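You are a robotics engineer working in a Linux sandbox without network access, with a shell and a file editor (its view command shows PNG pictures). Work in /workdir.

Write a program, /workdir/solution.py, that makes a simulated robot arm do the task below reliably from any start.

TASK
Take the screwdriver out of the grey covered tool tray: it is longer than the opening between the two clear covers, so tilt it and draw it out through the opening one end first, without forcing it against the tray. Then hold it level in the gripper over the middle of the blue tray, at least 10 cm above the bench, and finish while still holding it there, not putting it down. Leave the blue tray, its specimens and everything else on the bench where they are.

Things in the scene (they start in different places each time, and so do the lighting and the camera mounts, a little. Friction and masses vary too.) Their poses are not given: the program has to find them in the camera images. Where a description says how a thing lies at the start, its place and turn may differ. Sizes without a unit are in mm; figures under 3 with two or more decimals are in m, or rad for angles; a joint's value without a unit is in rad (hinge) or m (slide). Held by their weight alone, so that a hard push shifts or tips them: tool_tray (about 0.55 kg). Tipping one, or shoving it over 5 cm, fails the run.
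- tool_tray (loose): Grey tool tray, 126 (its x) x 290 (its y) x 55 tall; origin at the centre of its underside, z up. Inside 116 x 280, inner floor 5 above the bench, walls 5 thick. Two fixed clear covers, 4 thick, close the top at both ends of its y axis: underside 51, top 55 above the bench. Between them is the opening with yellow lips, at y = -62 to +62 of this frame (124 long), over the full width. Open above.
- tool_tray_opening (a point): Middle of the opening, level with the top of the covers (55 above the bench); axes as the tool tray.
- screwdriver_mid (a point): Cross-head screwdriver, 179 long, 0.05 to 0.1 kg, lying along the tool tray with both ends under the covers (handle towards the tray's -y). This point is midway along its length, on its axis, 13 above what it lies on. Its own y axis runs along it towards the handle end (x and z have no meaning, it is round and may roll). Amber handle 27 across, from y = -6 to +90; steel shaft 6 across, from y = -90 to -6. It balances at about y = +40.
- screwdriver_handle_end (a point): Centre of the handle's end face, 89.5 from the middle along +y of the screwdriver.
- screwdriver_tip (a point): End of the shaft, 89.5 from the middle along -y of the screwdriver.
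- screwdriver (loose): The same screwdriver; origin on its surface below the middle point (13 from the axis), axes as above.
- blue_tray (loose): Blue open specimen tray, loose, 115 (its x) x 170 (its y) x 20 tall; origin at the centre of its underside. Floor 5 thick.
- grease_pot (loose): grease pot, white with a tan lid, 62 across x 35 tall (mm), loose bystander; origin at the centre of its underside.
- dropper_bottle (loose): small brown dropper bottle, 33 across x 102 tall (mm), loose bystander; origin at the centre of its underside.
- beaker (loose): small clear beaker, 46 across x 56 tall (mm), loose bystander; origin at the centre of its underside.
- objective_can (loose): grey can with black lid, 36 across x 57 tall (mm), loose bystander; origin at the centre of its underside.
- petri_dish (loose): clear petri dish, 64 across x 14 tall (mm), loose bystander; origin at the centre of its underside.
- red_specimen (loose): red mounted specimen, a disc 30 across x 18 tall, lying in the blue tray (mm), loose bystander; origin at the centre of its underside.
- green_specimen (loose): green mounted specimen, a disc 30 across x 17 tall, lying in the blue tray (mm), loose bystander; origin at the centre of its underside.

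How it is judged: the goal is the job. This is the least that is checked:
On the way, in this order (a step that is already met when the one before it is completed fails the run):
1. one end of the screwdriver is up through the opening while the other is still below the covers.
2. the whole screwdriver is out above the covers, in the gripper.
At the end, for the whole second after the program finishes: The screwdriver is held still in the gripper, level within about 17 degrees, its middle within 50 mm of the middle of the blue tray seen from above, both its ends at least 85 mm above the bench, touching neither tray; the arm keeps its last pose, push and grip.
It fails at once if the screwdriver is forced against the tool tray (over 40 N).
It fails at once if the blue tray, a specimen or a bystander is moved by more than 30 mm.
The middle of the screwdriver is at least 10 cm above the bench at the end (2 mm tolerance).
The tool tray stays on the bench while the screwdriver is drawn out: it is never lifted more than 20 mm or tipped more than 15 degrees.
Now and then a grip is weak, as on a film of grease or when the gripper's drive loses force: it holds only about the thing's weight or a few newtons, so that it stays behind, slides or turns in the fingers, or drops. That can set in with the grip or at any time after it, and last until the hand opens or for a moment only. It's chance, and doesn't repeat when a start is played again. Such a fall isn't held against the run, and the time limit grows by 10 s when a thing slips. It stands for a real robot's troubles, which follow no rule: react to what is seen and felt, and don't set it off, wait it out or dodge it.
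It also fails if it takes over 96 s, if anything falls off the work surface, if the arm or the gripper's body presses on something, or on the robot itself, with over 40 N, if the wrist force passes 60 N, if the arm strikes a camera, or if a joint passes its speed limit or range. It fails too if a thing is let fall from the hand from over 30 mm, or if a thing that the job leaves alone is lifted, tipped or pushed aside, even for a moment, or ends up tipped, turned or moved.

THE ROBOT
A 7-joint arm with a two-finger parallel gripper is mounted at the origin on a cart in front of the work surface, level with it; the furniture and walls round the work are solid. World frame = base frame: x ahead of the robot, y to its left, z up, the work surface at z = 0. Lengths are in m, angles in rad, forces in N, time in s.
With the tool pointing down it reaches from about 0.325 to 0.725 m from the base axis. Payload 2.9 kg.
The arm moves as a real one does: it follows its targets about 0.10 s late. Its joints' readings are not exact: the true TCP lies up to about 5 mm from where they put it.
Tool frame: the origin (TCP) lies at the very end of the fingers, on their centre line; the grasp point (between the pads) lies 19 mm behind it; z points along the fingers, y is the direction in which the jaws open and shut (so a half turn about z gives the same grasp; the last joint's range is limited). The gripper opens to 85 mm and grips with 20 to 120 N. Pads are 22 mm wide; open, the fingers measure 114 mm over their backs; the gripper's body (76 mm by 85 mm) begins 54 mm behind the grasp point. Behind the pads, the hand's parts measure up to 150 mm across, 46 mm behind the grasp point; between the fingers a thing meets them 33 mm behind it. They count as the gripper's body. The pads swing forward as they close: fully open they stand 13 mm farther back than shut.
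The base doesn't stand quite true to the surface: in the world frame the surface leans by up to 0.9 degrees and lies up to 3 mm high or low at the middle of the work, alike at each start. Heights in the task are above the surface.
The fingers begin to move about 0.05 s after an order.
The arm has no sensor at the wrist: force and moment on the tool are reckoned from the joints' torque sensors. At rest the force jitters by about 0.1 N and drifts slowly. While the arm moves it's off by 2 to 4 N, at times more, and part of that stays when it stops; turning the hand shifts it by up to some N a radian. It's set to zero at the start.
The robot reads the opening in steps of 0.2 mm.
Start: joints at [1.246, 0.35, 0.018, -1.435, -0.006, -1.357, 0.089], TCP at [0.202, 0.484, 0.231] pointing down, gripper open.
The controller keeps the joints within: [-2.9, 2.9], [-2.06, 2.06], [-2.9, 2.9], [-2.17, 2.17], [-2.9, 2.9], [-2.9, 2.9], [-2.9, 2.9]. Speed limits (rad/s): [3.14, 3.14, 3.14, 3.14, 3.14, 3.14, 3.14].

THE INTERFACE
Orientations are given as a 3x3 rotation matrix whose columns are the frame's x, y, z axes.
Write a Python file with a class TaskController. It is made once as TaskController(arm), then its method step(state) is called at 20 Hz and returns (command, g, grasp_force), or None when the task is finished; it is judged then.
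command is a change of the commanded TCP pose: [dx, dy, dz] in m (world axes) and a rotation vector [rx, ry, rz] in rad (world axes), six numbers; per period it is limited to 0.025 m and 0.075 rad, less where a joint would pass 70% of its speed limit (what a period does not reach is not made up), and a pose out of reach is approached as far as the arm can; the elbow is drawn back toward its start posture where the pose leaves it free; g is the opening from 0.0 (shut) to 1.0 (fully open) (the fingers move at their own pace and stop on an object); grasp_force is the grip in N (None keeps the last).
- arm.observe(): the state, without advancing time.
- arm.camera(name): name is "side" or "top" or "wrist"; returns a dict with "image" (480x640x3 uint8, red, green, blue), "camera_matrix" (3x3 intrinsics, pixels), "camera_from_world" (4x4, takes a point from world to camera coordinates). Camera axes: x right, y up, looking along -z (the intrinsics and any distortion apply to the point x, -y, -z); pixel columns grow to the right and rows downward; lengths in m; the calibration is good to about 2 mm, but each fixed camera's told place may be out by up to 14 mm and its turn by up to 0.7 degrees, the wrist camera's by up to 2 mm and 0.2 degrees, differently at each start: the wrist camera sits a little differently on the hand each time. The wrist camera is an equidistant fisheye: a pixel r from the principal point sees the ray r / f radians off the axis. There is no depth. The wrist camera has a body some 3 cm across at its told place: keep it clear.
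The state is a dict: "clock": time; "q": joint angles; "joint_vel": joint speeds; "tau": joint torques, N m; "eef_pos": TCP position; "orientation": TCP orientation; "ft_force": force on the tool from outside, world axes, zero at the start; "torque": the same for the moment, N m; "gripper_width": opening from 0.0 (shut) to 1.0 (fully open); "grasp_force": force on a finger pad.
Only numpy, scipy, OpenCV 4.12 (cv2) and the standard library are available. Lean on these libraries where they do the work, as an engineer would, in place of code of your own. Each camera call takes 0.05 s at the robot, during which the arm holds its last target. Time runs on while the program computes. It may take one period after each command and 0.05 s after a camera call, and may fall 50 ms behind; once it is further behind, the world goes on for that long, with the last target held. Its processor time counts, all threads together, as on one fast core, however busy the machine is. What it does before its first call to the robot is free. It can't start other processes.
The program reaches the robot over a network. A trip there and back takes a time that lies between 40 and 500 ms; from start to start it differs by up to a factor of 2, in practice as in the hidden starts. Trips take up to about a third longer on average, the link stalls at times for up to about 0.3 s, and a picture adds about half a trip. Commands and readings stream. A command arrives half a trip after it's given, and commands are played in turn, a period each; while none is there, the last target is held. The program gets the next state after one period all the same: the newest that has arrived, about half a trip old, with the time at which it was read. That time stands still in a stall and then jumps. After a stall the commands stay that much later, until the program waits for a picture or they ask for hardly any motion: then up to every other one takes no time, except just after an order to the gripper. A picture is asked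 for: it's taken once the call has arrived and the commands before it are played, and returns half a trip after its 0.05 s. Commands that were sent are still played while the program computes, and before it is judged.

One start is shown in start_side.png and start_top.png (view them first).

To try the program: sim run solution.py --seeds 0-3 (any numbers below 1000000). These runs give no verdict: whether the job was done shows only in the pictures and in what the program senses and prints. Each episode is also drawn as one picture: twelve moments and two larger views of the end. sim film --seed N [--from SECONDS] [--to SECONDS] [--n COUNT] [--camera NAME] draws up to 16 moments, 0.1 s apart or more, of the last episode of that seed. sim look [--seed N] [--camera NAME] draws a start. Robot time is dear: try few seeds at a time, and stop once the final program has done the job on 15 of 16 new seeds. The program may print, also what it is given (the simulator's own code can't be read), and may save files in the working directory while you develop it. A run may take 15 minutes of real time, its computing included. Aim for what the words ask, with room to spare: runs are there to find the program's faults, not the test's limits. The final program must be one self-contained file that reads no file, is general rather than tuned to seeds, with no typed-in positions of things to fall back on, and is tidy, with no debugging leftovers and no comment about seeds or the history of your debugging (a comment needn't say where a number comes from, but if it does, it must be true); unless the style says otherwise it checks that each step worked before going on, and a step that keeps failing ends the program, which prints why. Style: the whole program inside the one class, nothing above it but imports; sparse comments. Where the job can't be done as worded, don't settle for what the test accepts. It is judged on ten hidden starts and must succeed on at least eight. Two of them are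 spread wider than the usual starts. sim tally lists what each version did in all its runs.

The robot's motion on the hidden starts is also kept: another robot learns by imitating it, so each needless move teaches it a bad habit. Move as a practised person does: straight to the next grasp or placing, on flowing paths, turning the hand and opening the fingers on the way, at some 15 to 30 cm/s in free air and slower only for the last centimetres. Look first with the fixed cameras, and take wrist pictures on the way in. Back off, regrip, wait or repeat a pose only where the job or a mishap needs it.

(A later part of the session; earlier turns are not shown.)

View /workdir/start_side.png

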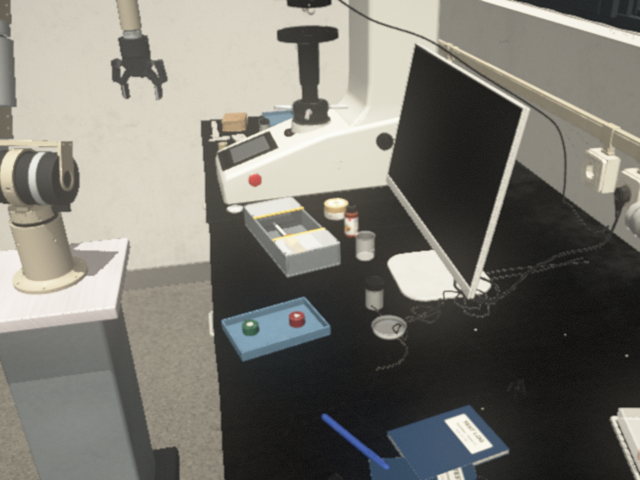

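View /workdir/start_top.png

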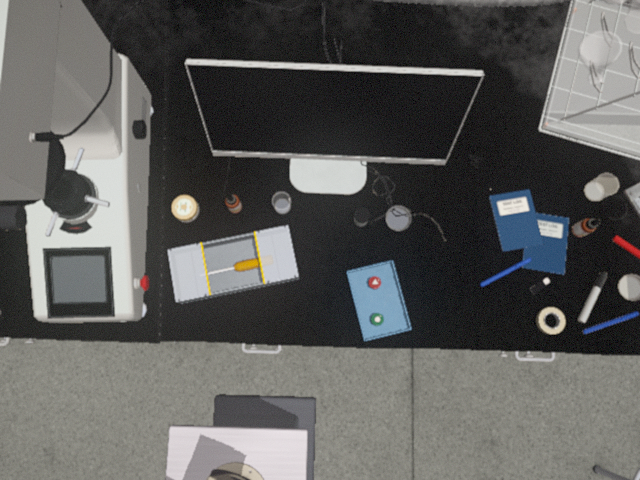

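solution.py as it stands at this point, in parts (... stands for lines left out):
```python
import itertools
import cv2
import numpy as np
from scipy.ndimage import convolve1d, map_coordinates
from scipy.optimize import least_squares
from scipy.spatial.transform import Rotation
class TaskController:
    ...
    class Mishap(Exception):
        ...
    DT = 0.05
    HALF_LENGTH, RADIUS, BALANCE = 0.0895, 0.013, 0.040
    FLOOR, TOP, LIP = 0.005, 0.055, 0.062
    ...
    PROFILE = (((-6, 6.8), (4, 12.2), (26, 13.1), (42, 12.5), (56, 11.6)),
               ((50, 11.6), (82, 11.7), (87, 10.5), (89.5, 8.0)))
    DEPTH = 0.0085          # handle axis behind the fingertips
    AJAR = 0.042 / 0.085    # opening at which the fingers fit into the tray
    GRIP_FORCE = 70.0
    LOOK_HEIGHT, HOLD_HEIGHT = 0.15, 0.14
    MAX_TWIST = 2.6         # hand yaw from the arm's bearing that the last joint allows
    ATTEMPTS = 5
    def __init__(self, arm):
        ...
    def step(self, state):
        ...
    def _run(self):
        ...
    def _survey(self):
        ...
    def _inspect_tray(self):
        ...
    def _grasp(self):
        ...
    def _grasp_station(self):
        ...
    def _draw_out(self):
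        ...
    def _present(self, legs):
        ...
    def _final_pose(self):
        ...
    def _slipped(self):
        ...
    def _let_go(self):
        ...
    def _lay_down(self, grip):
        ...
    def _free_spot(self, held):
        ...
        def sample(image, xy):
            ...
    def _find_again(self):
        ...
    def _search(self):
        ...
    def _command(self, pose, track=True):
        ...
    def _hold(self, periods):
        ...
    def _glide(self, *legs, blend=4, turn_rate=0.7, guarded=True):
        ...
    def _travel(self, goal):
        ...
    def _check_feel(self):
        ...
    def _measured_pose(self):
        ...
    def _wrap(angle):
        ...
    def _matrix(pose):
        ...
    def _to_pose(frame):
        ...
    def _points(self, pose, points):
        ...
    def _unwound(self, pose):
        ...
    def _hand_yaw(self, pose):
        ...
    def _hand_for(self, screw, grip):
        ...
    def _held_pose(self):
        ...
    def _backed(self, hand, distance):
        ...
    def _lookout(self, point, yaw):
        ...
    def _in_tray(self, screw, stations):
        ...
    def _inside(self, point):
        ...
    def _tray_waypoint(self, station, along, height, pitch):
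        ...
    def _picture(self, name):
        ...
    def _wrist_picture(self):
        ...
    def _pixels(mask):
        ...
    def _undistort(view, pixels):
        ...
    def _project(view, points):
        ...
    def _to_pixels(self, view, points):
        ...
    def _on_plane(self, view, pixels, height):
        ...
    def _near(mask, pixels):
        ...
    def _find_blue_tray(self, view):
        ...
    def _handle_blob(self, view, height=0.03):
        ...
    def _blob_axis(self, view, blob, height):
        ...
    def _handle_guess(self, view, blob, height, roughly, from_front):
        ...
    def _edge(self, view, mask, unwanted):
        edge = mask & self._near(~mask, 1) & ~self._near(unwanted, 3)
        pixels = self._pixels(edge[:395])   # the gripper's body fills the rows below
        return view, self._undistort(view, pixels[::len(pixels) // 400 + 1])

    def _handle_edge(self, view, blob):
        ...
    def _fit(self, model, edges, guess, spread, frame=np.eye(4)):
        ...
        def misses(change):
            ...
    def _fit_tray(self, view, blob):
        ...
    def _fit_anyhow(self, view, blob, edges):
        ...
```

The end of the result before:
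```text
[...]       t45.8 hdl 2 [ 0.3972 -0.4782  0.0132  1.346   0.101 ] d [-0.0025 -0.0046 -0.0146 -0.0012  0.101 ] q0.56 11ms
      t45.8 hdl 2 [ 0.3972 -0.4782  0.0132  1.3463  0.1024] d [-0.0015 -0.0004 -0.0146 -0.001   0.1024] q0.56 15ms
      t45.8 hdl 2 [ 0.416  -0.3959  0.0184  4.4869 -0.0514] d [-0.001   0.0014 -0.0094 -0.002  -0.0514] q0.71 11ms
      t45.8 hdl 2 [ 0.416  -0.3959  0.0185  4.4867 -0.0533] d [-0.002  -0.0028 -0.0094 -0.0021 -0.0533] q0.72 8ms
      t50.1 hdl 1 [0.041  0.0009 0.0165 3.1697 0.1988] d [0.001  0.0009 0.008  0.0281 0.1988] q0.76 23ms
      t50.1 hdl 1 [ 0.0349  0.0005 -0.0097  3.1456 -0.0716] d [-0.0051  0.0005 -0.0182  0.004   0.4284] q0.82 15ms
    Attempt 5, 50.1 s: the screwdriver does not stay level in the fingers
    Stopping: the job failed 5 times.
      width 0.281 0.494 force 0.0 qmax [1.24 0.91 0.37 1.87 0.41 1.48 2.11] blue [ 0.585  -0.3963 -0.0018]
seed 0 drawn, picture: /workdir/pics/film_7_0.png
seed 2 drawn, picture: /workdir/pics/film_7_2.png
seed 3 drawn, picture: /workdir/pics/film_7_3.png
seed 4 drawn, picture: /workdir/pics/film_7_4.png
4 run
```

```bash
cd /workdir; cat > show.py <<'E'
import cv2,numpy as np,pickle,glob,sys
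from solution import TaskController as T
np.set_printoptions(precision=4,suppress=True,linewidth=200)
F=sorted(glob.glob('data/d_*'))
class A:
    def camera(s,n): return s.c
    def observe(s): return s.c['state']
a=A();t=T(a)
def view(c): a.c=c; return t._picture(c['name'])
def draw(v,M=None,edge=None,k=2,model=None):
    im=cv2.resize(v['image'],None,fx=k,fy=k)[...,::-1].copy()
    if M is not None:
        for p in model or t.handle_model:
            uv=t._to_pixels(v,p@M[:3,:3].T+M[:3,3]);cv2.polylines(im,[cv2.convexHull(((uv+.5)*k).astype(np.int32))],True,(255,0,0))
    if edge is not None:
        q=edge;r=np.linalg.norm(q,axis=1,keepdims=True);uv=(q*np.arctan(r)/r*v['focal']+v['centre']+.5)*k
        im[uv[:,1].astype(int),uv[:,0].astype(int)]=(0,255,0)
    return im
E
python3 -c "
exec(open('show.py').read())
L=[pickle.load(open(f,'rb')) for f in F]
for i,(log,pics,notes) in enumerate(L): print(i,len(pics),log[-1][0]['clock'])
log=[l for l in L if abs(l[0][-1][0]['clock']-43.5)<.7][0][0]
for st,p,g,h in log:
  if 4<st['clock']<7.6: print(round(st['clock'],2),p[:3],st['eef_pos'],st['ft_force'].round(1),round(g,2),round(st['gripper_width'],3),round(st['grasp_force'],1))
o=[]
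for log,pics,notes in L:
  n=0
  for i,c in enumerate(pics):
    if c['name']=='wrist' and c['state']['gripper_width']<.35 and n<3:
      n+=1;v=view(c);b=t._handle_blob(v,c['state']['eef_pos'][2]+.0085)
      M=[x[2] for x in notes if x[0]==i][-1]
      o.append(draw(v,M,t._handle_edge(v,b)[1])[380:880,540:860])
cv2.imwrite('m.png',np.vstack([np.hstack(o[:6]),np.hstack(o[6:12])]))
"
```

View /workdir/m.png

```text
0 14 42.0
1 14 40.125
2 17 54.2
3 18 54.5333
Traceback (most recent call last):
  File "<string>", line 5, in <module>
    log=[l for l in L if abs(l[0][-1][0]['clock']-43.5)<.7][0][0]
        ~~~~~~~~~~~~~~~~~~~~~~~~~~~~~~~~~~~~~~~~~~~~~~~~~~~^^^
IndexError: list index out of range
```

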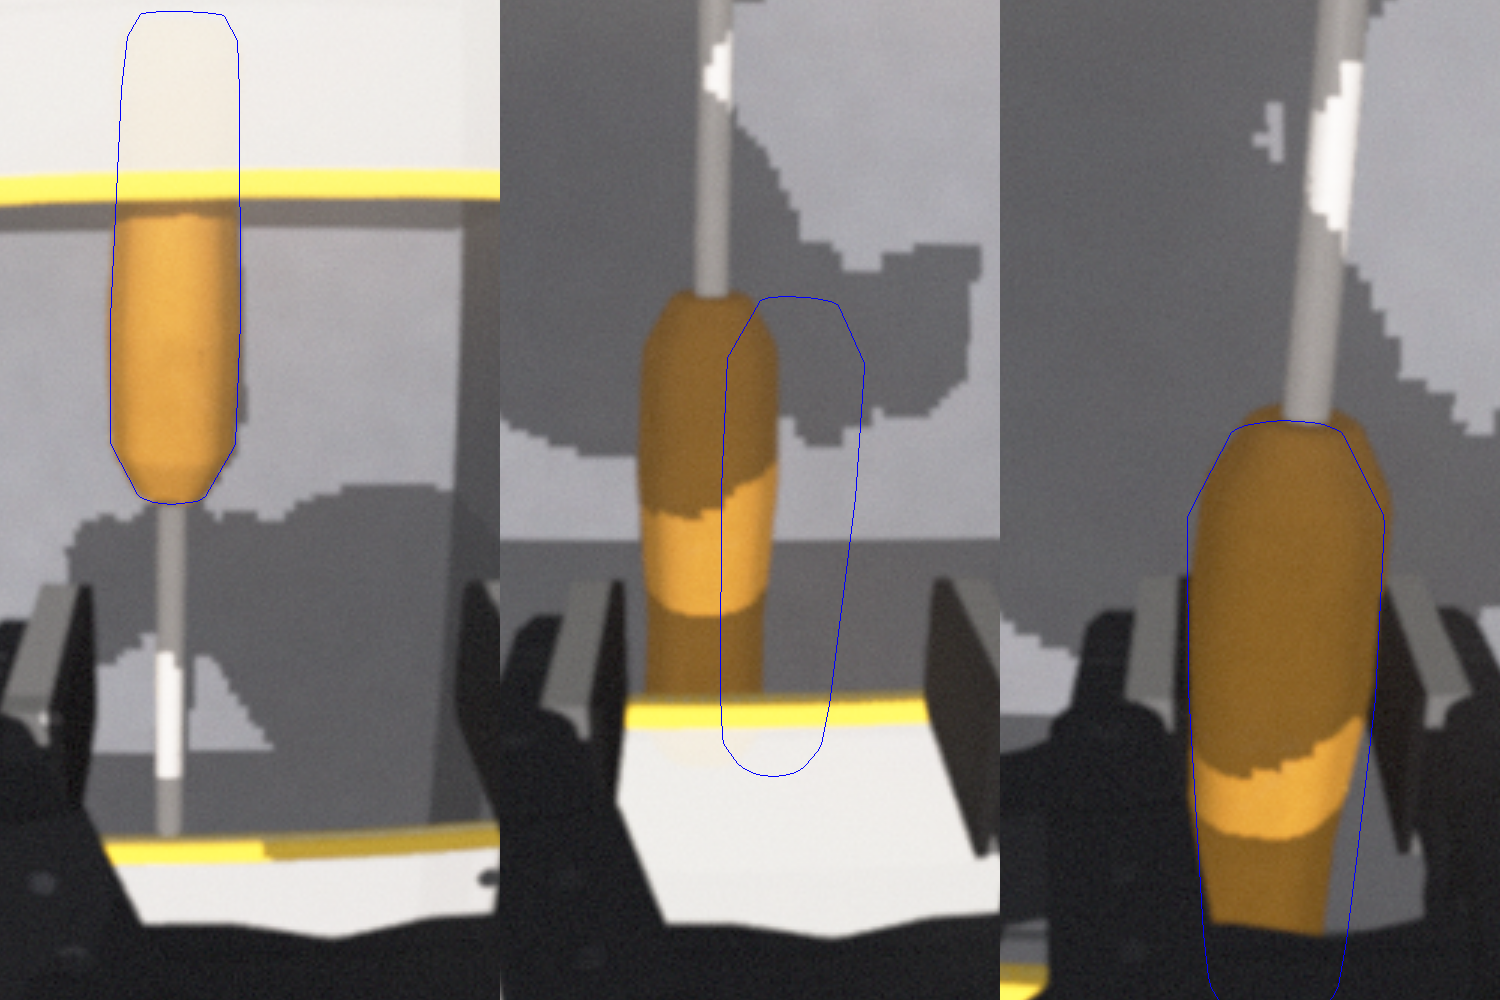

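```bash
cd /workdir; python3 -c "
exec(open('show.py').read())
L=[pickle.load(open(f,'rb')) for f in F]
for log in (L[0][0],L[2][0]):
 print()
 for st,p,g,h in log:
  if 4.2<st['clock']<8: print(round(st['clock'],2),p[:3],st['eef_pos'],st['ft_force'].round(1),round(g,2),round(st['gripper_width'],3),round(st['grasp_force'],1))
o=[]
for log,pics,notes in L:
  n=0
  for i,c in enumerate(pics):
    if c['name']=='wrist' and c['state']['gripper_width']<.35 and n<3:
      n+=1;v=view(c);b=t._handle_blob(v,c['state']['eef_pos'][2]+.0085)
      M=[x[2] for x in notes if x[0]==i][-1]
      o.append(draw(v,M,t._handle_edge(v,b)[1])[380:880,540:860])
cv2.imwrite('m.png',np.vstack([np.hstack(o[:6]),np.hstack(o[6:12])]))
"
```

View /workdir/m.png

```text

4.44 [ 0.4703 -0.1354  0.152 ] [ 0.4706 -0.1347  0.1529] [-1.3  0.9 -2.1] 0.49 1.0 0.0
4.49 [ 0.4703 -0.1355  0.1501] [ 0.4708 -0.134   0.1529] [-1.   0.7 -1. ] 0.49 1.0 0.0
4.54 [ 0.4703 -0.1356  0.1465] [ 0.4711 -0.1331  0.1528] [-1.1  1.8 -0.5] 0.49 1.0 0.0
4.6 [ 0.4702 -0.1358  0.1411] [ 0.4709 -0.1338  0.1528] [-1.6  0.3 -0.4] 0.49 1.0 0.0
4.65 [ 0.4701 -0.1361  0.1341] [ 0.4707 -0.1345  0.1528] [-2.2  0.3 -0.8] 0.49 1.0 0.0
4.69 [ 0.47   -0.1365  0.1259] [ 0.4706 -0.1348  0.1528] [-2.2  0.8 -0.6] 0.49 1.0 0.0
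4.75 [ 0.4698 -0.1368  0.117 ] [ 0.4705 -0.1353  0.1527] [-1.9  0.4 -0.7] 0.49 1.0 0.0
4.79 [ 0.4697 -0.1372  0.1081] [ 0.4704 -0.1357  0.1527] [-2.4  0.5 -1.1] 0.49 1.0 0.0
4.84 [ 0.4696 -0.1375  0.0992] [ 0.4703 -0.1361  0.1528] [-2.   0.6 -0.7] 0.49 1.0 0.0
4.9 [ 0.4695 -0.1378  0.0905] [ 0.4702 -0.1365  0.1528] [-2.   0.6 -1.2] 0.49 1.0 0.0
4.95 [ 0.4694 -0.138   0.082 ] [ 0.4702 -0.1367  0.1528] [-2.1  0.9 -1.5] 0.49 0.984 0.0
4.99 [ 0.4694 -0.1382  0.0739] [ 0.4702 -0.137   0.1526] [-2.2  0.4 -1.4] 0.49 0.921 0.0
5.05 [ 0.4693 -0.1383  0.066 ] [ 0.4704 -0.1371  0.1525] [-2.1  0.5 -1. ] 0.49 0.83 0.0
5.1 [ 0.4693 -0.1383  0.0583] [ 0.4706 -0.1371  0.1521] [-2.7  0.4 -1.1] 0.49 0.747 0.0
5.14 [ 0.4693 -0.1383  0.0509] [ 0.4714 -0.1372  0.1516] [-1.8 -0.3 -0.9] 0.49 0.677 0.0
5.2 [ 0.4693 -0.1383  0.0439] [ 0.4721 -0.1376  0.1482] [-2.5 -0.3  0.7] 0.49 0.575 0.0
5.25 [ 0.4693 -0.1383  0.0374] [ 0.4718 -0.1378  0.1426] [-2.  -0.8 -0.4] 0.49 0.501 0.0
5.3 [ 0.4693 -0.1383  0.0319] [ 0.4713 -0.138   0.1355] [-0.1  1.9 -1.5] 0.49 0.494 0.0
5.35 [ 0.4693 -0.1383  0.0272] [ 0.471  -0.1382  0.1274] [-1.8  1.2  0.4] 0.49 0.494 0.0
5.39 [ 0.4693 -0.1383  0.0232] [ 0.4708 -0.1386  0.1202] [-0.4  0.7 -0.2] 0.49 0.494 0.0
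5.43 [ 0.4693 -0.1383  0.0199] [ 0.4707 -0.1389  0.1128] [-1.1 -1.7 -0.8] 0.49 0.494 0.0
5.5 [ 0.4693 -0.1383  0.017 ] [ 0.4705 -0.1395  0.101 ] [-1.1  0.6 -1.8] 0.49 0.494 0.0
5.55 [ 0.4693 -0.1383  0.0144] [ 0.4704 -0.1399  0.0923] [-1.2  1.8 -0.2] 0.49 0.494 0.0
5.6 [ 0.4693 -0.1383  0.0123] [ 0.4702 -0.1403  0.0839] [-2.4  1.7 -0.3] 0.49 0.494 0.0
5.65 [ 0.4693 -0.1383  0.0108] [ 0.4702 -0.1406  0.0757] [-2.2  0.2 -0.7] 0.49 0.494 0.0
5.7 [ 0.4693 -0.1383  0.0099] [ 0.4701 -0.1409  0.0678] [-1.  -0.4 -2.2] 0.49 0.494 0.0
5.75 [ 0.4693 -0.1383  0.0094] [ 0.4701 -0.1412  0.0601] [-0.9  1.2  0.1] 0.49 0.494 0.0
5.79 [ 0.4693 -0.1383  0.0092] [ 0.47   -0.1414  0.0539] [-1.2  1.3 -1.5] 0.49 0.494 0.0
5.85 [ 0.4693 -0.1383  0.0092] [ 0.4699 -0.1417  0.0458] [-0.9  1.8 -1.5] 0.49 0.494 0.0
5.9 [ 0.4693 -0.1383  0.0092] [ 0.4699 -0.1416  0.0393] [-1.9 -0.9 -0.5] 0.0 0.494 0.0
5.95 [ 0.4693 -0.1383  0.0092] [ 0.4698 -0.1413  0.0335] [-0.7 -0.2 -1.7] 0.0 0.494 0.0
6.0 [ 0.4693 -0.1383  0.0092] [ 0.4697 -0.141   0.0285] [-1.   1.8 -1.4] 0.0 0.494 0.0
6.04 [ 0.4693 -0.1383  0.0092] [ 0.4696 -0.1408  0.0249] [-2.1  1.1 -1. ] 0.0 0.494 0.0
6.09 [ 0.4693 -0.1383  0.0092] [ 0.4695 -0.1407  0.0213] [-1.3  1.9 -3.1] 0.0 0.494 0.0
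6.15 [ 0.4693 -0.1383  0.0092] [ 0.4694 -0.1404  0.0176] [-0.8  1.6 -1.3] 0.0 0.494 0.0
6.19 [ 0.4693 -0.1383  0.0092] [ 0.4693 -0.1403  0.0153] [-0.6  0.2 -1.1] 0.0 0.494 0.0
6.24 [ 0.4693 -0.1383  0.0092] [ 0.4693 -0.14    0.0131] [-1.1 -0.  -2.1] 0.0 0.494 0.0
6.3 [ 0.4693 -0.1383  0.0095] [ 0.4692 -0.1397  0.0111] [-1.1  1.1 -1.5] 0.0 0.494 0.0
6.35 [ 0.4693 -0.1381  0.01  ] [ 0.4692 -0.1394  0.01  ] [-0.6  1.5 -1. ] 0.0 0.494 0.0
6.4 [ 0.4694 -0.1375  0.0108] [ 0.4693 -0.139   0.0094] [-0.4  0.9 -0.7] 0.0 0.494 0.0
6.44 [ 0.4695 -0.1363  0.0118] [ 0.4693 -0.1391  0.0092] [-0.7  1.  -0.6] 0.0 0.494 0.0
6.5 [ 0.4696 -0.1342  0.0128] [ 0.4692 -0.1393  0.0088] [-1.   0.8 -0.2] 0.0 0.44 0.0
6.55 [ 0.4698 -0.1312  0.0137] [ 0.469  -0.1394  0.0086] [-1.1  0.7 -0.4] 0.0 0.353 0.0
6.6 [ 0.4701 -0.1275  0.0142] [ 0.4688 -0.1395  0.0088] [-0.7  0.9  2.3] 0.0 0.287 69.5
6.65 [ 0.4703 -0.1233  0.0146] [ 0.4689 -0.1395  0.0087] [-0.9  2.1  9.4] 0.0 0.287 69.7
6.7 [ 0.4706 -0.1189  0.0147] [ 0.469  -0.1395  0.0087] [-2.5  3.2 12.9] 0.0 0.287 69.9
6.75 [ 0.4709 -0.1156  0.0148] [ 0.469  -0.1395  0.0086] [-4.1  4.  16.4] 0.0 0.287 70.3
6.8 [ 0.471  -0.1134  0.0149] [ 0.469  -0.1395  0.0086] [-6.   4.8 19.7] 0.0 0.287 70.6
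6.84 [ 0.4711 -0.1123  0.015 ] [ 0.469  -0.1395  0.0086] [-5.7  4.7 20. ] 0.0 0.287 70.8
6.89 [ 0.4711 -0.1123  0.0149] [ 0.469  -0.1395  0.0086] [-5.1  4.3 19.1] 0.0 0.287 70.7
6.95 [ 0.4711 -0.1123  0.0147] [ 0.469  -0.1395  0.0086] [-4.5  3.6 15.7] 0.0 0.287 70.3
7.0 [ 0.4711 -0.1123  0.0144] [ 0.469  -0.1395  0.0087] [-3.2  2.3 10.1] 0.0 0.287 69.8
7.03 [ 0.4711 -0.1123  0.0139] [ 0.4689 -0.1395  0.0088] [-1.9  0.1  5.2] 0.0 0.287 69.3
7.1 [ 0.4711 -0.1123  0.0139] [ 0.4689 -0.1392  0.0088] [-2.3  1.4  0.5] 0.49 0.287 68.7
7.15 [ 0.4711 -0.1123  0.0139] [ 0.4686 -0.1386  0.0091] [-1.8  0.8 -1. ] 0.49 0.287 68.7
7.2 [ 0.4711 -0.1123  0.0139] [ 0.4678 -0.1377  0.01  ] [-0.9  2.6 -1.8] 0.49 0.287 68.7
7.23 [ 0.4711 -0.1123  0.0139] [ 0.4675 -0.1364  0.0108] [-1.  -0.2 -2.1] 0.49 0.287 68.7
7.3 [ 0.4711 -0.1123  0.0139] [ 0.4687 -0.1291  0.012 ] [-0.8 -1.8 -2.2] 0.49 0.287 68.7
7.34 [ 0.4711 -0.1123  0.0139] [ 0.4695 -0.1241  0.0126] [-1.8 -0.4 -2. ] 0.49 0.287 68.7
7.39 [ 0.4711 -0.1123  0.014 ] [ 0.4704 -0.1183  0.0133] [-0.9  0.1 -1.6] 0.49 0.287 68.7
7.45 [ 0.4711 -0.1123  0.0147] [ 0.4717 -0.1119  0.0137] [ 0.6  1.1 -3.1] 0.49 0.287 68.7
7.5 [ 0.4711 -0.1123  0.0163] [ 0.4715 -0.1116  0.0141] [ 0.2  0.  -1.7] 0.49 0.287 68.7
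7.55 [ 0.4711 -0.1123  0.0193] [ 0.4712 -0.1121  0.0143] [ 0.3  0.6 -1.7] 0.49 0.287 68.7
7.59 [ 0.4711 -0.1123  0.0238] [ 0.4711 -0.112   0.0142] [ 0.5  0.8 -2. ] 0.49 0.287 68.7
7.64 [ 0.4711 -0.1123  0.0297] [ 0.471  -0.1115  0.014 ] [ 0.8  1.2 -2.1] 0.49 0.287 68.7
7.7 [ 0.4711 -0.1123  0.0365] [ 0.4708 -0.1113  0.0137] [ 0.7  1.6 -1.7] 0.49 0.342 0.0
7.74 [ 0.4711 -0.1123  0.0439] [ 0.4706 -0.1118  0.0136] [ 0.8  1.7 -1.8] 0.49 0.414 0.0
7.8 [ 0.4711 -0.1123  0.0514] [ 0.4704 -0.1122  0.0137] [ 0.8  1.9 -1.7] 0.49 0.49 0.0
7.85 [ 0.4711 -0.1123  0.0589] [ 0.4704 -0.1126  0.0137] [ 0.9  1.5 -1.3] 0.49 0.494 0.0
7.89 [ 0.4711 -0.1123  0.0666] [ 0.4704 -0.1129  0.0137] [ 0.9  1.6 -1.2] 0.49 0.494 0.0
7.95 [ 0.4711 -0.1123  0.0746] [ 0.4705 -0.1132  0.0137] [ 0.7  1.5 -1.4] 0.49 0.494 0.0
7.99 [ 0.4711 -0.1123  0.0831] [ 0.4705 -0.1134  0.0138] [ 0.6  1.1 -1.3] 0.49 0.494 0.0

4.22 [ 0.4805 -0.1449  0.1264] [ 0.4776 -0.142   0.1528] [2.5 0.3 1. ] 0.49 1.0 0.0
4.28 [ 0.4818 -0.145   0.1177] [ 0.4774 -0.1428  0.1528] [ 2.1 -0.   0.6] 0.49 1.0 0.0
4.33 [ 0.483  -0.1451  0.1088] [ 0.4773 -0.1432  0.1528] [ 2.7 -0.5  0.8] 0.49 1.0 0.0
4.37 [ 0.4842 -0.1453  0.0999] [ 0.4772 -0.1436  0.1528] [ 2.7 -0.3  0.4] 0.49 1.0 0.0
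4.42 [ 0.4853 -0.1454  0.0913] [ 0.4771 -0.1443  0.1527] [2.2 0.4 0.7] 0.49 0.947 0.0
4.47 [ 0.4861 -0.1455  0.0828] [ 0.4771 -0.1447  0.1525] [2.  0.7 0.5] 0.49 0.871 0.0
4.53 [ 0.4868 -0.1455  0.0746] [ 0.4774 -0.1448  0.1521] [2.1 0.5 0.2] 0.49 0.775 0.0
4.58 [ 0.4872 -0.1456  0.0666] [ 0.4783 -0.1451  0.1512] [1.8 1.3 2.1] 0.49 0.69 0.0
4.62 [ 0.4874 -0.1456  0.0589] [ 0.4793 -0.1455  0.1484] [2.1 0.6 1.6] 0.49 0.619 0.0
4.67 [ 0.4874 -0.1456  0.0514] [ 0.48   -0.1456  0.1428] [1.6 1.3 0.7] 0.49 0.529 0.0
4.72 [ 0.4874 -0.1456  0.0443] [ 0.4806 -0.1456  0.1356] [2.  1.3 0.1] 0.49 0.494 0.0
4.77 [ 0.4874 -0.1456  0.0377] [ 0.4814 -0.1458  0.1275] [ 1.5 -0.7  0.3] 0.49 0.494 0.0
4.82 [ 0.4874 -0.1456  0.0318] [ 0.4825 -0.146   0.1189] [2.5 0.4 0.9] 0.49 0.494 0.0
4.87 [ 0.4874 -0.1456  0.0269] [ 0.4836 -0.1463  0.1101] [2.5 1.4 0. ] 0.49 0.494 0.0
4.92 [ 0.4874 -0.1456  0.0228] [ 0.4847 -0.1465  0.1012] [3.4 2.1 0.1] 0.49 0.494 0.0
4.97 [ 0.4874 -0.1456  0.0193] [ 0.4859 -0.1468  0.0911] [ 1.5  1.  -0.3] 0.49 0.494 0.0
5.03 [ 0.4874 -0.1456  0.0163] [ 0.4867 -0.147   0.0827] [ 2.2  2.5 -0.8] 0.49 0.494 0.0
5.08 [ 0.4874 -0.1456  0.0136] [ 0.4872 -0.1472  0.0745] [ 1.4  1.2 -0.4] 0.49 0.494 0.0
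5.12 [ 0.4874 -0.1456  0.0114] [ 0.4876 -0.1474  0.0665] [ 1.3  1.4 -1.1] 0.49 0.494 0.0
5.17 [ 0.4874 -0.1456  0.0097] [ 0.4878 -0.1475  0.0601] [ 3.1  1.6 -1. ] 0.49 0.494 0.0
5.21 [ 0.4874 -0.1456  0.0086] [ 0.4879 -0.1476  0.0539] [3.2 0.9 1.4] 0.49 0.494 0.0
5.28 [ 0.4874 -0.1456  0.008 ] [ 0.4879 -0.1477  0.0444] [ 2.1 -0.8  2.5] 0.49 0.494 0.0
5.33 [ 0.4874 -0.1456  0.0077] [ 0.4879 -0.1478  0.0379] [ 1.7  1.  -0.1] 0.49 0.494 0.0
5.38 [ 0.4874 -0.1456  0.0077] [ 0.4878 -0.1477  0.032 ] [1.6 2.6 0. ] 0.49 0.494 0.0
5.42 [ 0.4874 -0.1456  0.0077] [ 0.4877 -0.1473  0.0269] [1.8 2.1 1.1] 0.0 0.494 0.0
5.47 [ 0.4874 -0.1456  0.0077] [ 0.4876 -0.1471  0.0227] [3.2 1.  0.5] 0.0 0.494 0.0
5.53 [ 0.4874 -0.1456  0.0077] [ 0.4876 -0.1469  0.0191] [ 1.8 -0.2  0.3] 0.0 0.494 0.0
5.57 [ 0.4874 -0.1456  0.0077] [ 0.4876 -0.1467  0.0165] [ 1.8  1.6 -0.7] 0.0 0.494 0.0
5.62 [ 0.4874 -0.1456  0.0077] [ 0.4876 -0.1464  0.0137] [ 1.   1.4 -0.8] 0.0 0.494 0.0
5.67 [ 0.4874 -0.1456  0.0077] [ 0.4876 -0.1461  0.0114] [ 1.4  1.1 -0.8] 0.0 0.494 0.0
5.72 [ 0.4874 -0.1456  0.0077] [ 0.4876 -0.1458  0.0096] [ 1.9  1.6 -0.1] 0.0 0.494 0.0
5.78 [ 0.4874 -0.1456  0.0078] [ 0.4876 -0.1454  0.0082] [ 1.2  1.7 -0.9] 0.0 0.494 0.0
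5.82 [ 0.4874 -0.1456  0.008 ] [ 0.4876 -0.1455  0.0077] [ 1.3  1.5 -0.5] 0.0 0.494 0.0
5.87 [ 0.4875 -0.1454  0.0085] [ 0.4875 -0.1457  0.0074] [ 2.1  1.1 -0.3] 0.0 0.494 0.0
5.92 [ 0.4876 -0.1448  0.0094] [ 0.4874 -0.1458  0.007 ] [ 1.1  1.2 -0.2] 0.0 0.425 0.0
5.97 [ 0.4879 -0.1436  0.0104] [ 0.4873 -0.1459  0.0068] [ 1.2  1.  -0.2] 0.0 0.353 0.0
6.03 [ 0.4883 -0.1415  0.0114] [ 0.488  -0.1462  0.0069] [2.6 2.  2.1] 0.0 0.29 68.9
6.07 [ 0.489  -0.1386  0.0122] [ 0.4881 -0.1463  0.0069] [2.5 2.7 6.5] 0.0 0.29 69.3
6.12 [ 0.4898 -0.135   0.0128] [ 0.4881 -0.1463  0.0069] [2.6 2.9 9.7] 0.0 0.29 69.6
6.17 [ 0.4907 -0.1309  0.0131] [ 0.4881 -0.1463  0.0069] [ 1.8  3.2 11.9] 0.0 0.29 69.8
6.22 [ 0.4913 -0.1278  0.0134] [ 0.4881 -0.1463  0.0068] [ 0.4  4.  16.4] 0.0 0.29 70.2
6.27 [ 0.4918 -0.1257  0.0135] [ 0.4881 -0.1463  0.0068] [-0.7  4.6 19.2] 0.0 0.29 70.5
6.33 [ 0.492  -0.1247  0.0136] [ 0.4881 -0.1463  0.0068] [ 0.3  3.6 16.8] 0.0 0.29 70.3
6.37 [ 0.492  -0.1247  0.0136] [ 0.4881 -0.1463  0.0069] [ 0.6  2.9 14.6] 0.0 0.29 70.1
6.42 [ 0.492  -0.1247  0.0134] [ 0.4881 -0.1463  0.0069] [1.9 1.1 8.9] 0.0 0.29 69.5
6.47 [ 0.492  -0.1247  0.013 ] [ 0.4881 -0.1462  0.007 ] [ 1.8 -0.   4.1] 0.0 0.29 69.0
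6.52 [ 0.492  -0.1247  0.0125] [ 0.4881 -0.1461  0.007 ] [2.1 0.6 1.8] 0.0 0.29 68.7
6.57 [ 0.492  -0.1247  0.0119] [ 0.4879 -0.1456  0.0071] [ 2.1  1.6 -0.4] 0.0 0.29 68.7
6.62 [ 0.492  -0.1247  0.0114] [ 0.4872 -0.1447  0.0081] [ 1.7 -2.  -0.4] 0.0 0.29 68.7
6.67 [ 0.492  -0.1247  0.011 ] [ 0.4878 -0.1419  0.009 ] [ 2.6 -0.6 -0.8] 0.0 0.29 68.7
6.72 [ 0.492  -0.1247  0.011 ] [ 0.4896 -0.1352  0.0101] [ 3.3 -0.2 -1.2] 0.49 0.29 68.7
6.77 [ 0.492  -0.1247  0.011 ] [ 0.4908 -0.1305  0.0108] [ 3.   0.7 -0.6] 0.49 0.29 68.7
6.82 [ 0.492  -0.1247  0.011 ] [ 0.4923 -0.1247  0.0115] [ 3.1  2.4 -0.4] 0.49 0.29 68.7
6.88 [ 0.492  -0.1247  0.011 ] [ 0.4931 -0.1223  0.0119] [ 3.3  1.2 -1. ] 0.49 0.29 68.7
6.92 [ 0.492  -0.1247  0.011 ] [ 0.4927 -0.1235  0.0122] [ 2.8 -0.3 -0.1] 0.49 0.29 68.7
6.97 [ 0.492  -0.1247  0.011 ] [ 0.4924 -0.1241  0.0123] [ 2.8 -0.6 -0.7] 0.49 0.29 68.7
7.02 [ 0.492  -0.1247  0.0111] [ 0.4922 -0.124   0.0121] [ 2.5 -0.1 -0.2] 0.49 0.29 68.7
7.07 [ 0.492  -0.1247  0.0118] [ 0.4919 -0.1237  0.0118] [ 2.5 -0.1 -0.2] 0.49 0.29 68.7
7.12 [ 0.492  -0.1247  0.0134] [ 0.4918 -0.1232  0.0115] [ 2.9 -0.3 -0.3] 0.49 0.29 68.7
7.17 [ 0.492  -0.1247  0.0164] [ 0.4917 -0.1228  0.0112] [ 3.1  0.5 -0.4] 0.49 0.29 68.7
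7.22 [ 0.492  -0.1247  0.0209] [ 0.4918 -0.1234  0.0111] [ 3.5 -0.1  0.4] 0.49 0.344 0.0
7.28 [ 0.492  -0.1247  0.0268] [ 0.4919 -0.1241  0.0109] [3.6 0.1 0.9] 0.49 0.444 0.0
7.32 [ 0.492  -0.1247  0.0336] [ 0.4919 -0.1244  0.0108] [3.7 0.5 0.8] 0.49 0.49 0.0
7.38 [ 0.492  -0.1247  0.041 ] [ 0.4918 -0.1247  0.0106] [4.  1.2 0.6] 0.49 0.494 0.0
7.42 [ 0.492  -0.1247  0.0485] [ 0.4918 -0.1249  0.0105] [3.4 1.  0.3] 0.49 0.494 0.0
7.47 [ 0.492  -0.1247  0.056 ] [ 0.4917 -0.1251  0.0103] [ 3.5  0.7 -0. ] 0.49 0.494 0.0
7.52 [ 0.492  -0.1247  0.0637] [ 0.4916 -0.1252  0.0102] [ 2.7  1.  -0.5] 0.49 0.494 0.0
7.57 [ 0.492  -0.1247  0.0717] [ 0.4918 -0.1253  0.0105] [ 2.8  0.9 -0.4] 0.49 0.494 0.0
7.62 [ 0.492  -0.1247  0.0802] [ 0.4922 -0.1255  0.0113] [ 2.9  0.9 -1.3] 0.49 0.494 0.0
7.67 [ 0.492  -0.1247  0.0891] [ 0.4923 -0.1256  0.0129] [ 2.7  0.3 -2.4] 0.49 0.494 0.0
7.72 [ 0.492  -0.1247  0.0985] [ 0.491  -0.1254  0.0154] [ 2.9  0.7 -1.4] 0.49 0.494 0.0
7.76 [ 0.492  -0.1247  0.1082] [ 0.4898 -0.1252  0.0185] [ 4.3  1.6 -1.9] 0.49 0.494 0.0
7.82 [ 0.492  -0.1247  0.1179] [ 0.4881 -0.1249  0.0246] [ 3.8  0.6 -1.4] 0.49 0.494 0.0
7.87 [ 0.492  -0.1247  0.1271] [ 0.4883 -0.125   0.0315] [ 3.3  2.3 -0.7] 0.49 0.494 0.0
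7.92 [ 0.492  -0.1247  0.1349] [ 0.4892 -0.1251  0.0391] [1.5 1.9 0.5] 0.49 0.494 0.0
7.97 [ 0.492  -0.1247  0.1409] [ 0.4896 -0.1251  0.0467] [ 2.2  1.3 -0.3] 0.49 0.494 0.0
```

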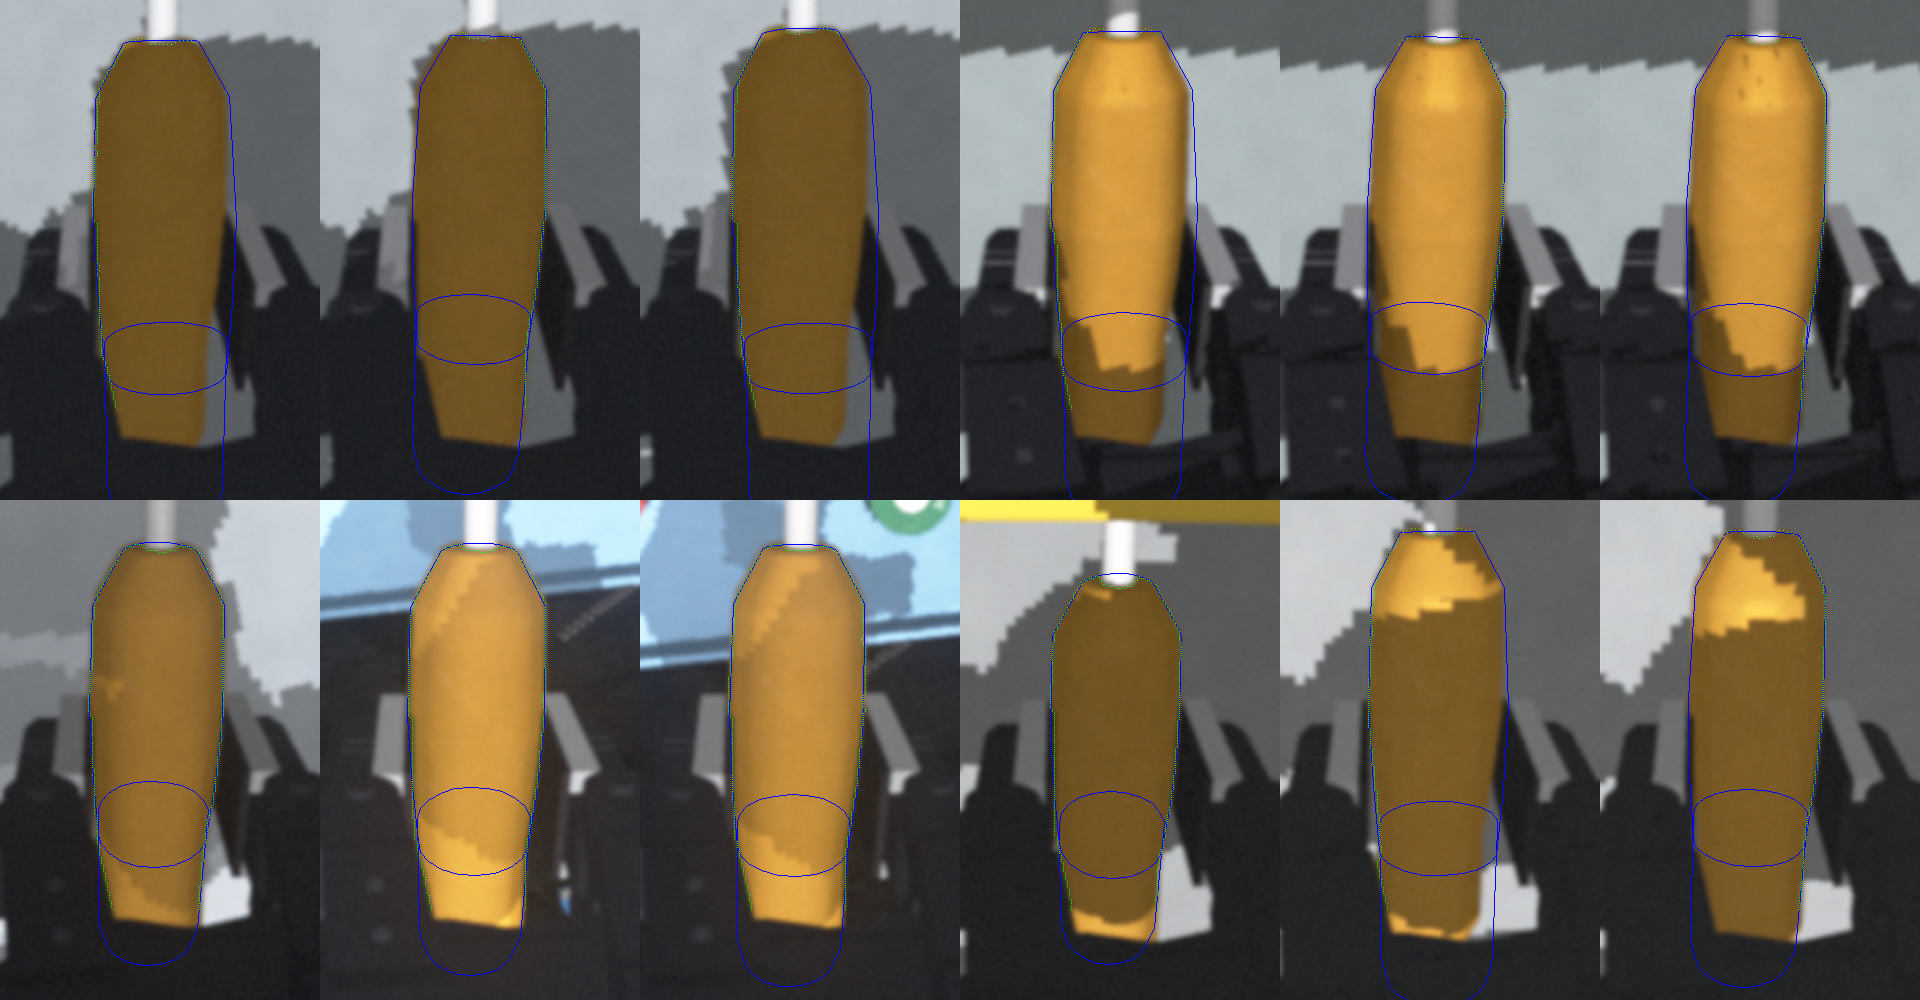

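```bash
cd /workdir; python3 - <<'E'
s=open('solution.py').read()
s=s.replace("""        pixels = self._pixels(edge[:395])   # the gripper's body fills the rows below
        return view, self._undistort(view, pixels[::len(pixels) // 400 + 1])""","""        return view, self._undistort(view, self._pixels(edge[:350]))   # knuckles hide the rows below""")
open('solution.py','w').write(s)
E
cat > c4.py <<'E'
exec(open('show.py').read())
L=[pickle.load(open(f,'rb')) for f in F[:4]]
o=[]
for k,(log,pics,notes) in enumerate(L):
  for i,c in enumerate(pics):
    if c['name']!='wrist' or c['state']['gripper_width']<.35: continue
    v=view(c);b=t._handle_blob(v);tray=[x[2] for x in notes if x[1]][0]
    P=t._to_pose(tray);t.tray=P
    cen,yaw=t._blob_axis(v,b,.015)
    if np.linalg.norm(cen[:2]-P[:2])<.1: continue
    e=t._handle_edge(v,b);h=P[2]+.013
    g=t._handle_guess(v,b,h,P[3],True);x,q=t._fit(t.handle_model,[e],g,[.02,.02,1e-4,.3,1e-3])
    o.append(draw(v,t._matrix(x),e[1],3)[300:1100,750:1200])
    d=np.c_[e[1],np.ones(len(e[1]))]@v['axes'].T;d/=np.linalg.norm(d,axis=1,keepdims=True);O=v['origin']
    a_=t._matrix(x)[:3,0];m=x[:3];n=np.cross(d,a_);nn=np.linalg.norm(n,axis=1);rho=abs((O-m)@n.T)/nn
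    s_=(np.cross(O-m,d)*(-n)).sum(1)/nn**2;s_*=np.sign(np.median(s_))
    print(q,[(k,round(float(np.median(rho[abs(s_*1e3-k)<1.5])*1e3),1)) for k in range(-6,100,4) if (abs(s_*1e3-k)<1.5).any()])
cv2.imwrite('m.png',np.hstack(o[:4]))
for k,(log,pics,notes) in enumerate(L):
  for i,c in enumerate(pics):
    if c['name']=='wrist' and c['state']['gripper_width']<.35:
      v=view(c);hp=t._measured_pose();b=t._handle_blob(v,hp[2]+.0085)
      x,q=t._fit(t.handle_model,[t._handle_edge(v,b)],np.array([.04,0,.0085,np.pi,0,0]),[.03,.002,.008,.05,.5],t._matrix(hp));print(k,i,x,round(q,2),hp[[2,4]])
E
python3 c4.py
```

View /workdir/m.png

```text
0.7589928057553957 [(-6, 4.3), (-2, 9.4), (2, 11.6), (6, 12.8), (10, 12.8), (14, 12.9), (18, 13.3), (22, 13.7), (26, 13.7), (30, 13.5), (34, 13.4), (38, 13.5), (42, 12.7), (46, 12.8), (50, 12.5), (54, 12.4), (58, 11.7), (62, 11.8), (66, 12.0), (70, 12.6), (74, 12.2), (78, 12.6), (82, 12.6), (86, 11.0), (90, 7.0)]
0.7642857142857142 [(-6, 4.4), (-2, 9.4), (2, 11.4), (6, 12.9), (10, 12.9), (14, 12.9), (18, 13.0), (22, 13.8), (26, 13.8), (30, 13.8), (34, 13.5), (38, 13.1), (42, 13.2), (46, 12.4), (50, 12.4), (54, 12.2), (58, 12.0), (62, 12.1), (66, 12.2), (70, 12.4), (74, 12.4), (78, 12.4), (82, 12.6), (86, 11.1), (90, 7.1)]
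0.7295373665480427 [(-6, 4.4), (-2, 9.6), (2, 11.6), (6, 12.9), (10, 13.1), (14, 13.1), (18, 13.2), (22, 13.2), (26, 13.6), (30, 13.3), (34, 13.3), (38, 13.3), (42, 12.8), (46, 12.7), (50, 12.6), (54, 12.2), (58, 11.9), (62, 11.9), (66, 11.9), (70, 12.6), (74, 12.7), (78, 12.7), (82, 12.1), (86, 11.3), (90, 8.2), (94, 1.6)]
0.7813620071684588 [(-6, 5.0), (-2, 9.6), (2, 11.6), (6, 12.6), (10, 12.9), (14, 13.3), (18, 13.4), (22, 13.4), (26, 13.5), (30, 13.5), (34, 13.5), (38, 13.5), (42, 12.9), (46, 12.7), (50, 12.3), (54, 12.4), (58, 11.7), (62, 11.9), (66, 11.9), (70, 12.0), (74, 12.1), (78, 12.3), (82, 12.4), (86, 11.3), (90, 7.3)]
0.7935943060498221 [(-6, 4.1), (-2, 9.6), (2, 11.6), (6, 12.9), (10, 13.0), (14, 13.1), (18, 13.3), (22, 13.5), (26, 13.6), (30, 13.6), (34, 13.6), (38, 13.0), (42, 13.0), (46, 12.4), (50, 12.4), (54, 12.2), (58, 11.9), (62, 12.0), (66, 12.2), (70, 12.2), (74, 12.3), (78, 12.4), (82, 12.5), (86, 11.4), (90, 8.1)]
0.7562724014336918 [(-6, 5.0), (-2, 9.6), (2, 11.6), (6, 12.7), (10, 12.9), (14, 13.1), (18, 13.3), (22, 13.6), (26, 13.9), (30, 13.9), (34, 13.5), (38, 13.2), (42, 13.2), (46, 12.5), (50, 12.4), (54, 11.9), (58, 12.2), (62, 12.4), (66, 12.4), (70, 12.4), (74, 12.4), (78, 12.5), (82, 12.3), (86, 11.5), (90, 7.3)]
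0.30357142857142855 [(-6, 4.4), (-2, 10.2), (2, 12.0), (6, 13.2), (10, 13.4), (14, 13.4), (18, 13.7), (22, 13.9), (26, 13.9), (30, 14.0), (34, 13.7), (38, 13.7), (42, 13.2), (46, 13.0), (50, 12.7), (54, 12.4), (58, 12.4), (62, 12.3), (66, 12.5), (70, 12.6), (74, 12.6), (78, 12.7), (82, 13.1), (86, 12.4), (90, 10.5), (94, 6.5)]
0.36395759717314485 [(-6, 4.7), (-2, 9.9), (2, 12.2), (6, 12.9), (10, 13.5), (14, 13.6), (18, 13.6), (22, 13.6), (26, 13.9), (30, 13.9), (34, 13.5), (38, 13.4), (42, 13.5), (46, 12.8), (50, 12.6), (54, 12.3), (58, 11.8), (62, 11.8), (66, 12.2), (70, 12.3), (74, 12.7), (78, 13.1), (82, 13.2), (86, 12.3), (90, 10.6), (94, 5.7)]
0.37906137184115524 [(-6, 4.6), (-2, 10.2), (2, 12.3), (6, 13.1), (10, 13.2), (14, 13.5), (18, 13.6), (22, 14.0), (26, 14.0), (30, 14.1), (34, 13.5), (38, 13.4), (42, 13.3), (46, 12.8), (50, 12.7), (54, 12.4), (58, 12.1), (62, 12.2), (66, 12.2), (70, 12.4), (74, 12.7), (78, 12.8), (82, 13.0), (86, 12.7), (90, 10.7), (94, 5.7)]
0.4092526690391459 [(-6, 4.5), (-2, 10.0), (2, 12.0), (6, 13.1), (10, 13.2), (14, 13.4), (18, 13.6), (22, 13.6), (26, 13.8), (30, 13.7), (34, 13.5), (38, 13.4), (42, 13.4), (46, 12.9), (50, 12.4), (54, 12.4), (58, 12.1), (62, 12.1), (66, 12.2), (70, 12.2), (74, 12.7), (78, 12.7), (82, 12.7), (86, 12.6), (90, 10.8), (94, 5.7)]
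0 4 [ 0.0353 -0.0014  0.006   3.1386  0.0455  0.    ] 0.94 [0.0173 0.0504]
0 7 [0.0393 0.0013 0.0048 3.1412 0.0603 0.    ] 0.95 [0.0162 0.0439]
0 10 [ 0.0414 -0.0007  0.0077  3.1465  0.0486  0.    ] 0.95 [0.0172 0.0441]
0 13 [ 0.0405 -0.0006  0.0042  3.1403  0.0718  0.    ] 0.95 [0.017  0.0536]
1 4 [ 0.0394 -0.0004  0.0097  3.1443 -0.008   0.    ] 0.93 [ 0.0146 -0.001 ]
1 7 [ 0.0396 -0.0006  0.0064  3.1489  0.045   0.    ] 0.94 [0.0159 0.0118]
1 10 [ 0.0402 -0.0001  0.0085  3.1485  0.0107  0.    ] 0.92 [ 0.0148 -0.0009]
1 13 [ 0.04   -0.0007  0.0086  3.1478  0.0161  0.    ] 0.93 [0.0157 0.0079]
2 4 [ 0.0363 -0.0003  0.0082  3.1395  0.0415  0.    ] 0.94 [0.0141 0.039 ]
2 5 [ 0.0317  0.0063  0.0132  3.1419 -0.0391  0.    ] 0.91 [ 0.1306 -0.0633]
2 6 [ 0.038  -0.0001  0.009   3.1391  0.0993  0.    ] 0.95 [ 0.1265 -0.0487]
2 7 [0.0337 0.0021 0.0099 3.1338 0.1002 0.    ] 0.94 [0.1259 0.0448]
2 10 [0.0375 0.001  0.001  3.1403 0.1245 0.    ] 0.9 [ 0.132  -0.0005]
2 13 [0.0377 0.0002 0.0011 3.1395 0.1296 0.    ] 0.91 [ 0.1318 -0.0009]
2 16 [0.0377 0.0002 0.0002 3.1392 0.1397 0.    ] 0.9 [ 0.1319 -0.0014]
3 2 [ 0.0313 -0.0003  0.0092  3.1564 -0.0846  0.    ] 0.87 [0.013  0.0005]
3 5 [ 0.0412 -0.      0.0088  3.1454 -0.0599  0.    ] 0.94 [0.0119 0.0144]
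3 8 [ 0.043   0.0013  0.0085  3.1482 -0.0282  0.    ] 0.91 [0.0118 0.0271]
3 9 [ 0.0393 -0.0006  0.0092  3.1453  0.0353  0.    ] 0.94 [0.1296 0.0974]
3 10 [ 0.0325  0.0027  0.0141  3.1293 -0.0156  0.    ] 0.92 [0.1147 0.2458]
3 11 [ 0.0398 -0.0011  0.0128  3.145  -0.0195  0.    ] 0.92 [0.1082 0.2476]
3 14 [ 0.0296  0.0019  0.003   3.1458 -0.1226  0.    ] 0.83 [0.1294 0.0022]
3 17 [ 0.0342  0.0016  0.0051  3.1405 -0.0921  0.    ] 0.9 [0.1293 0.0034]
```

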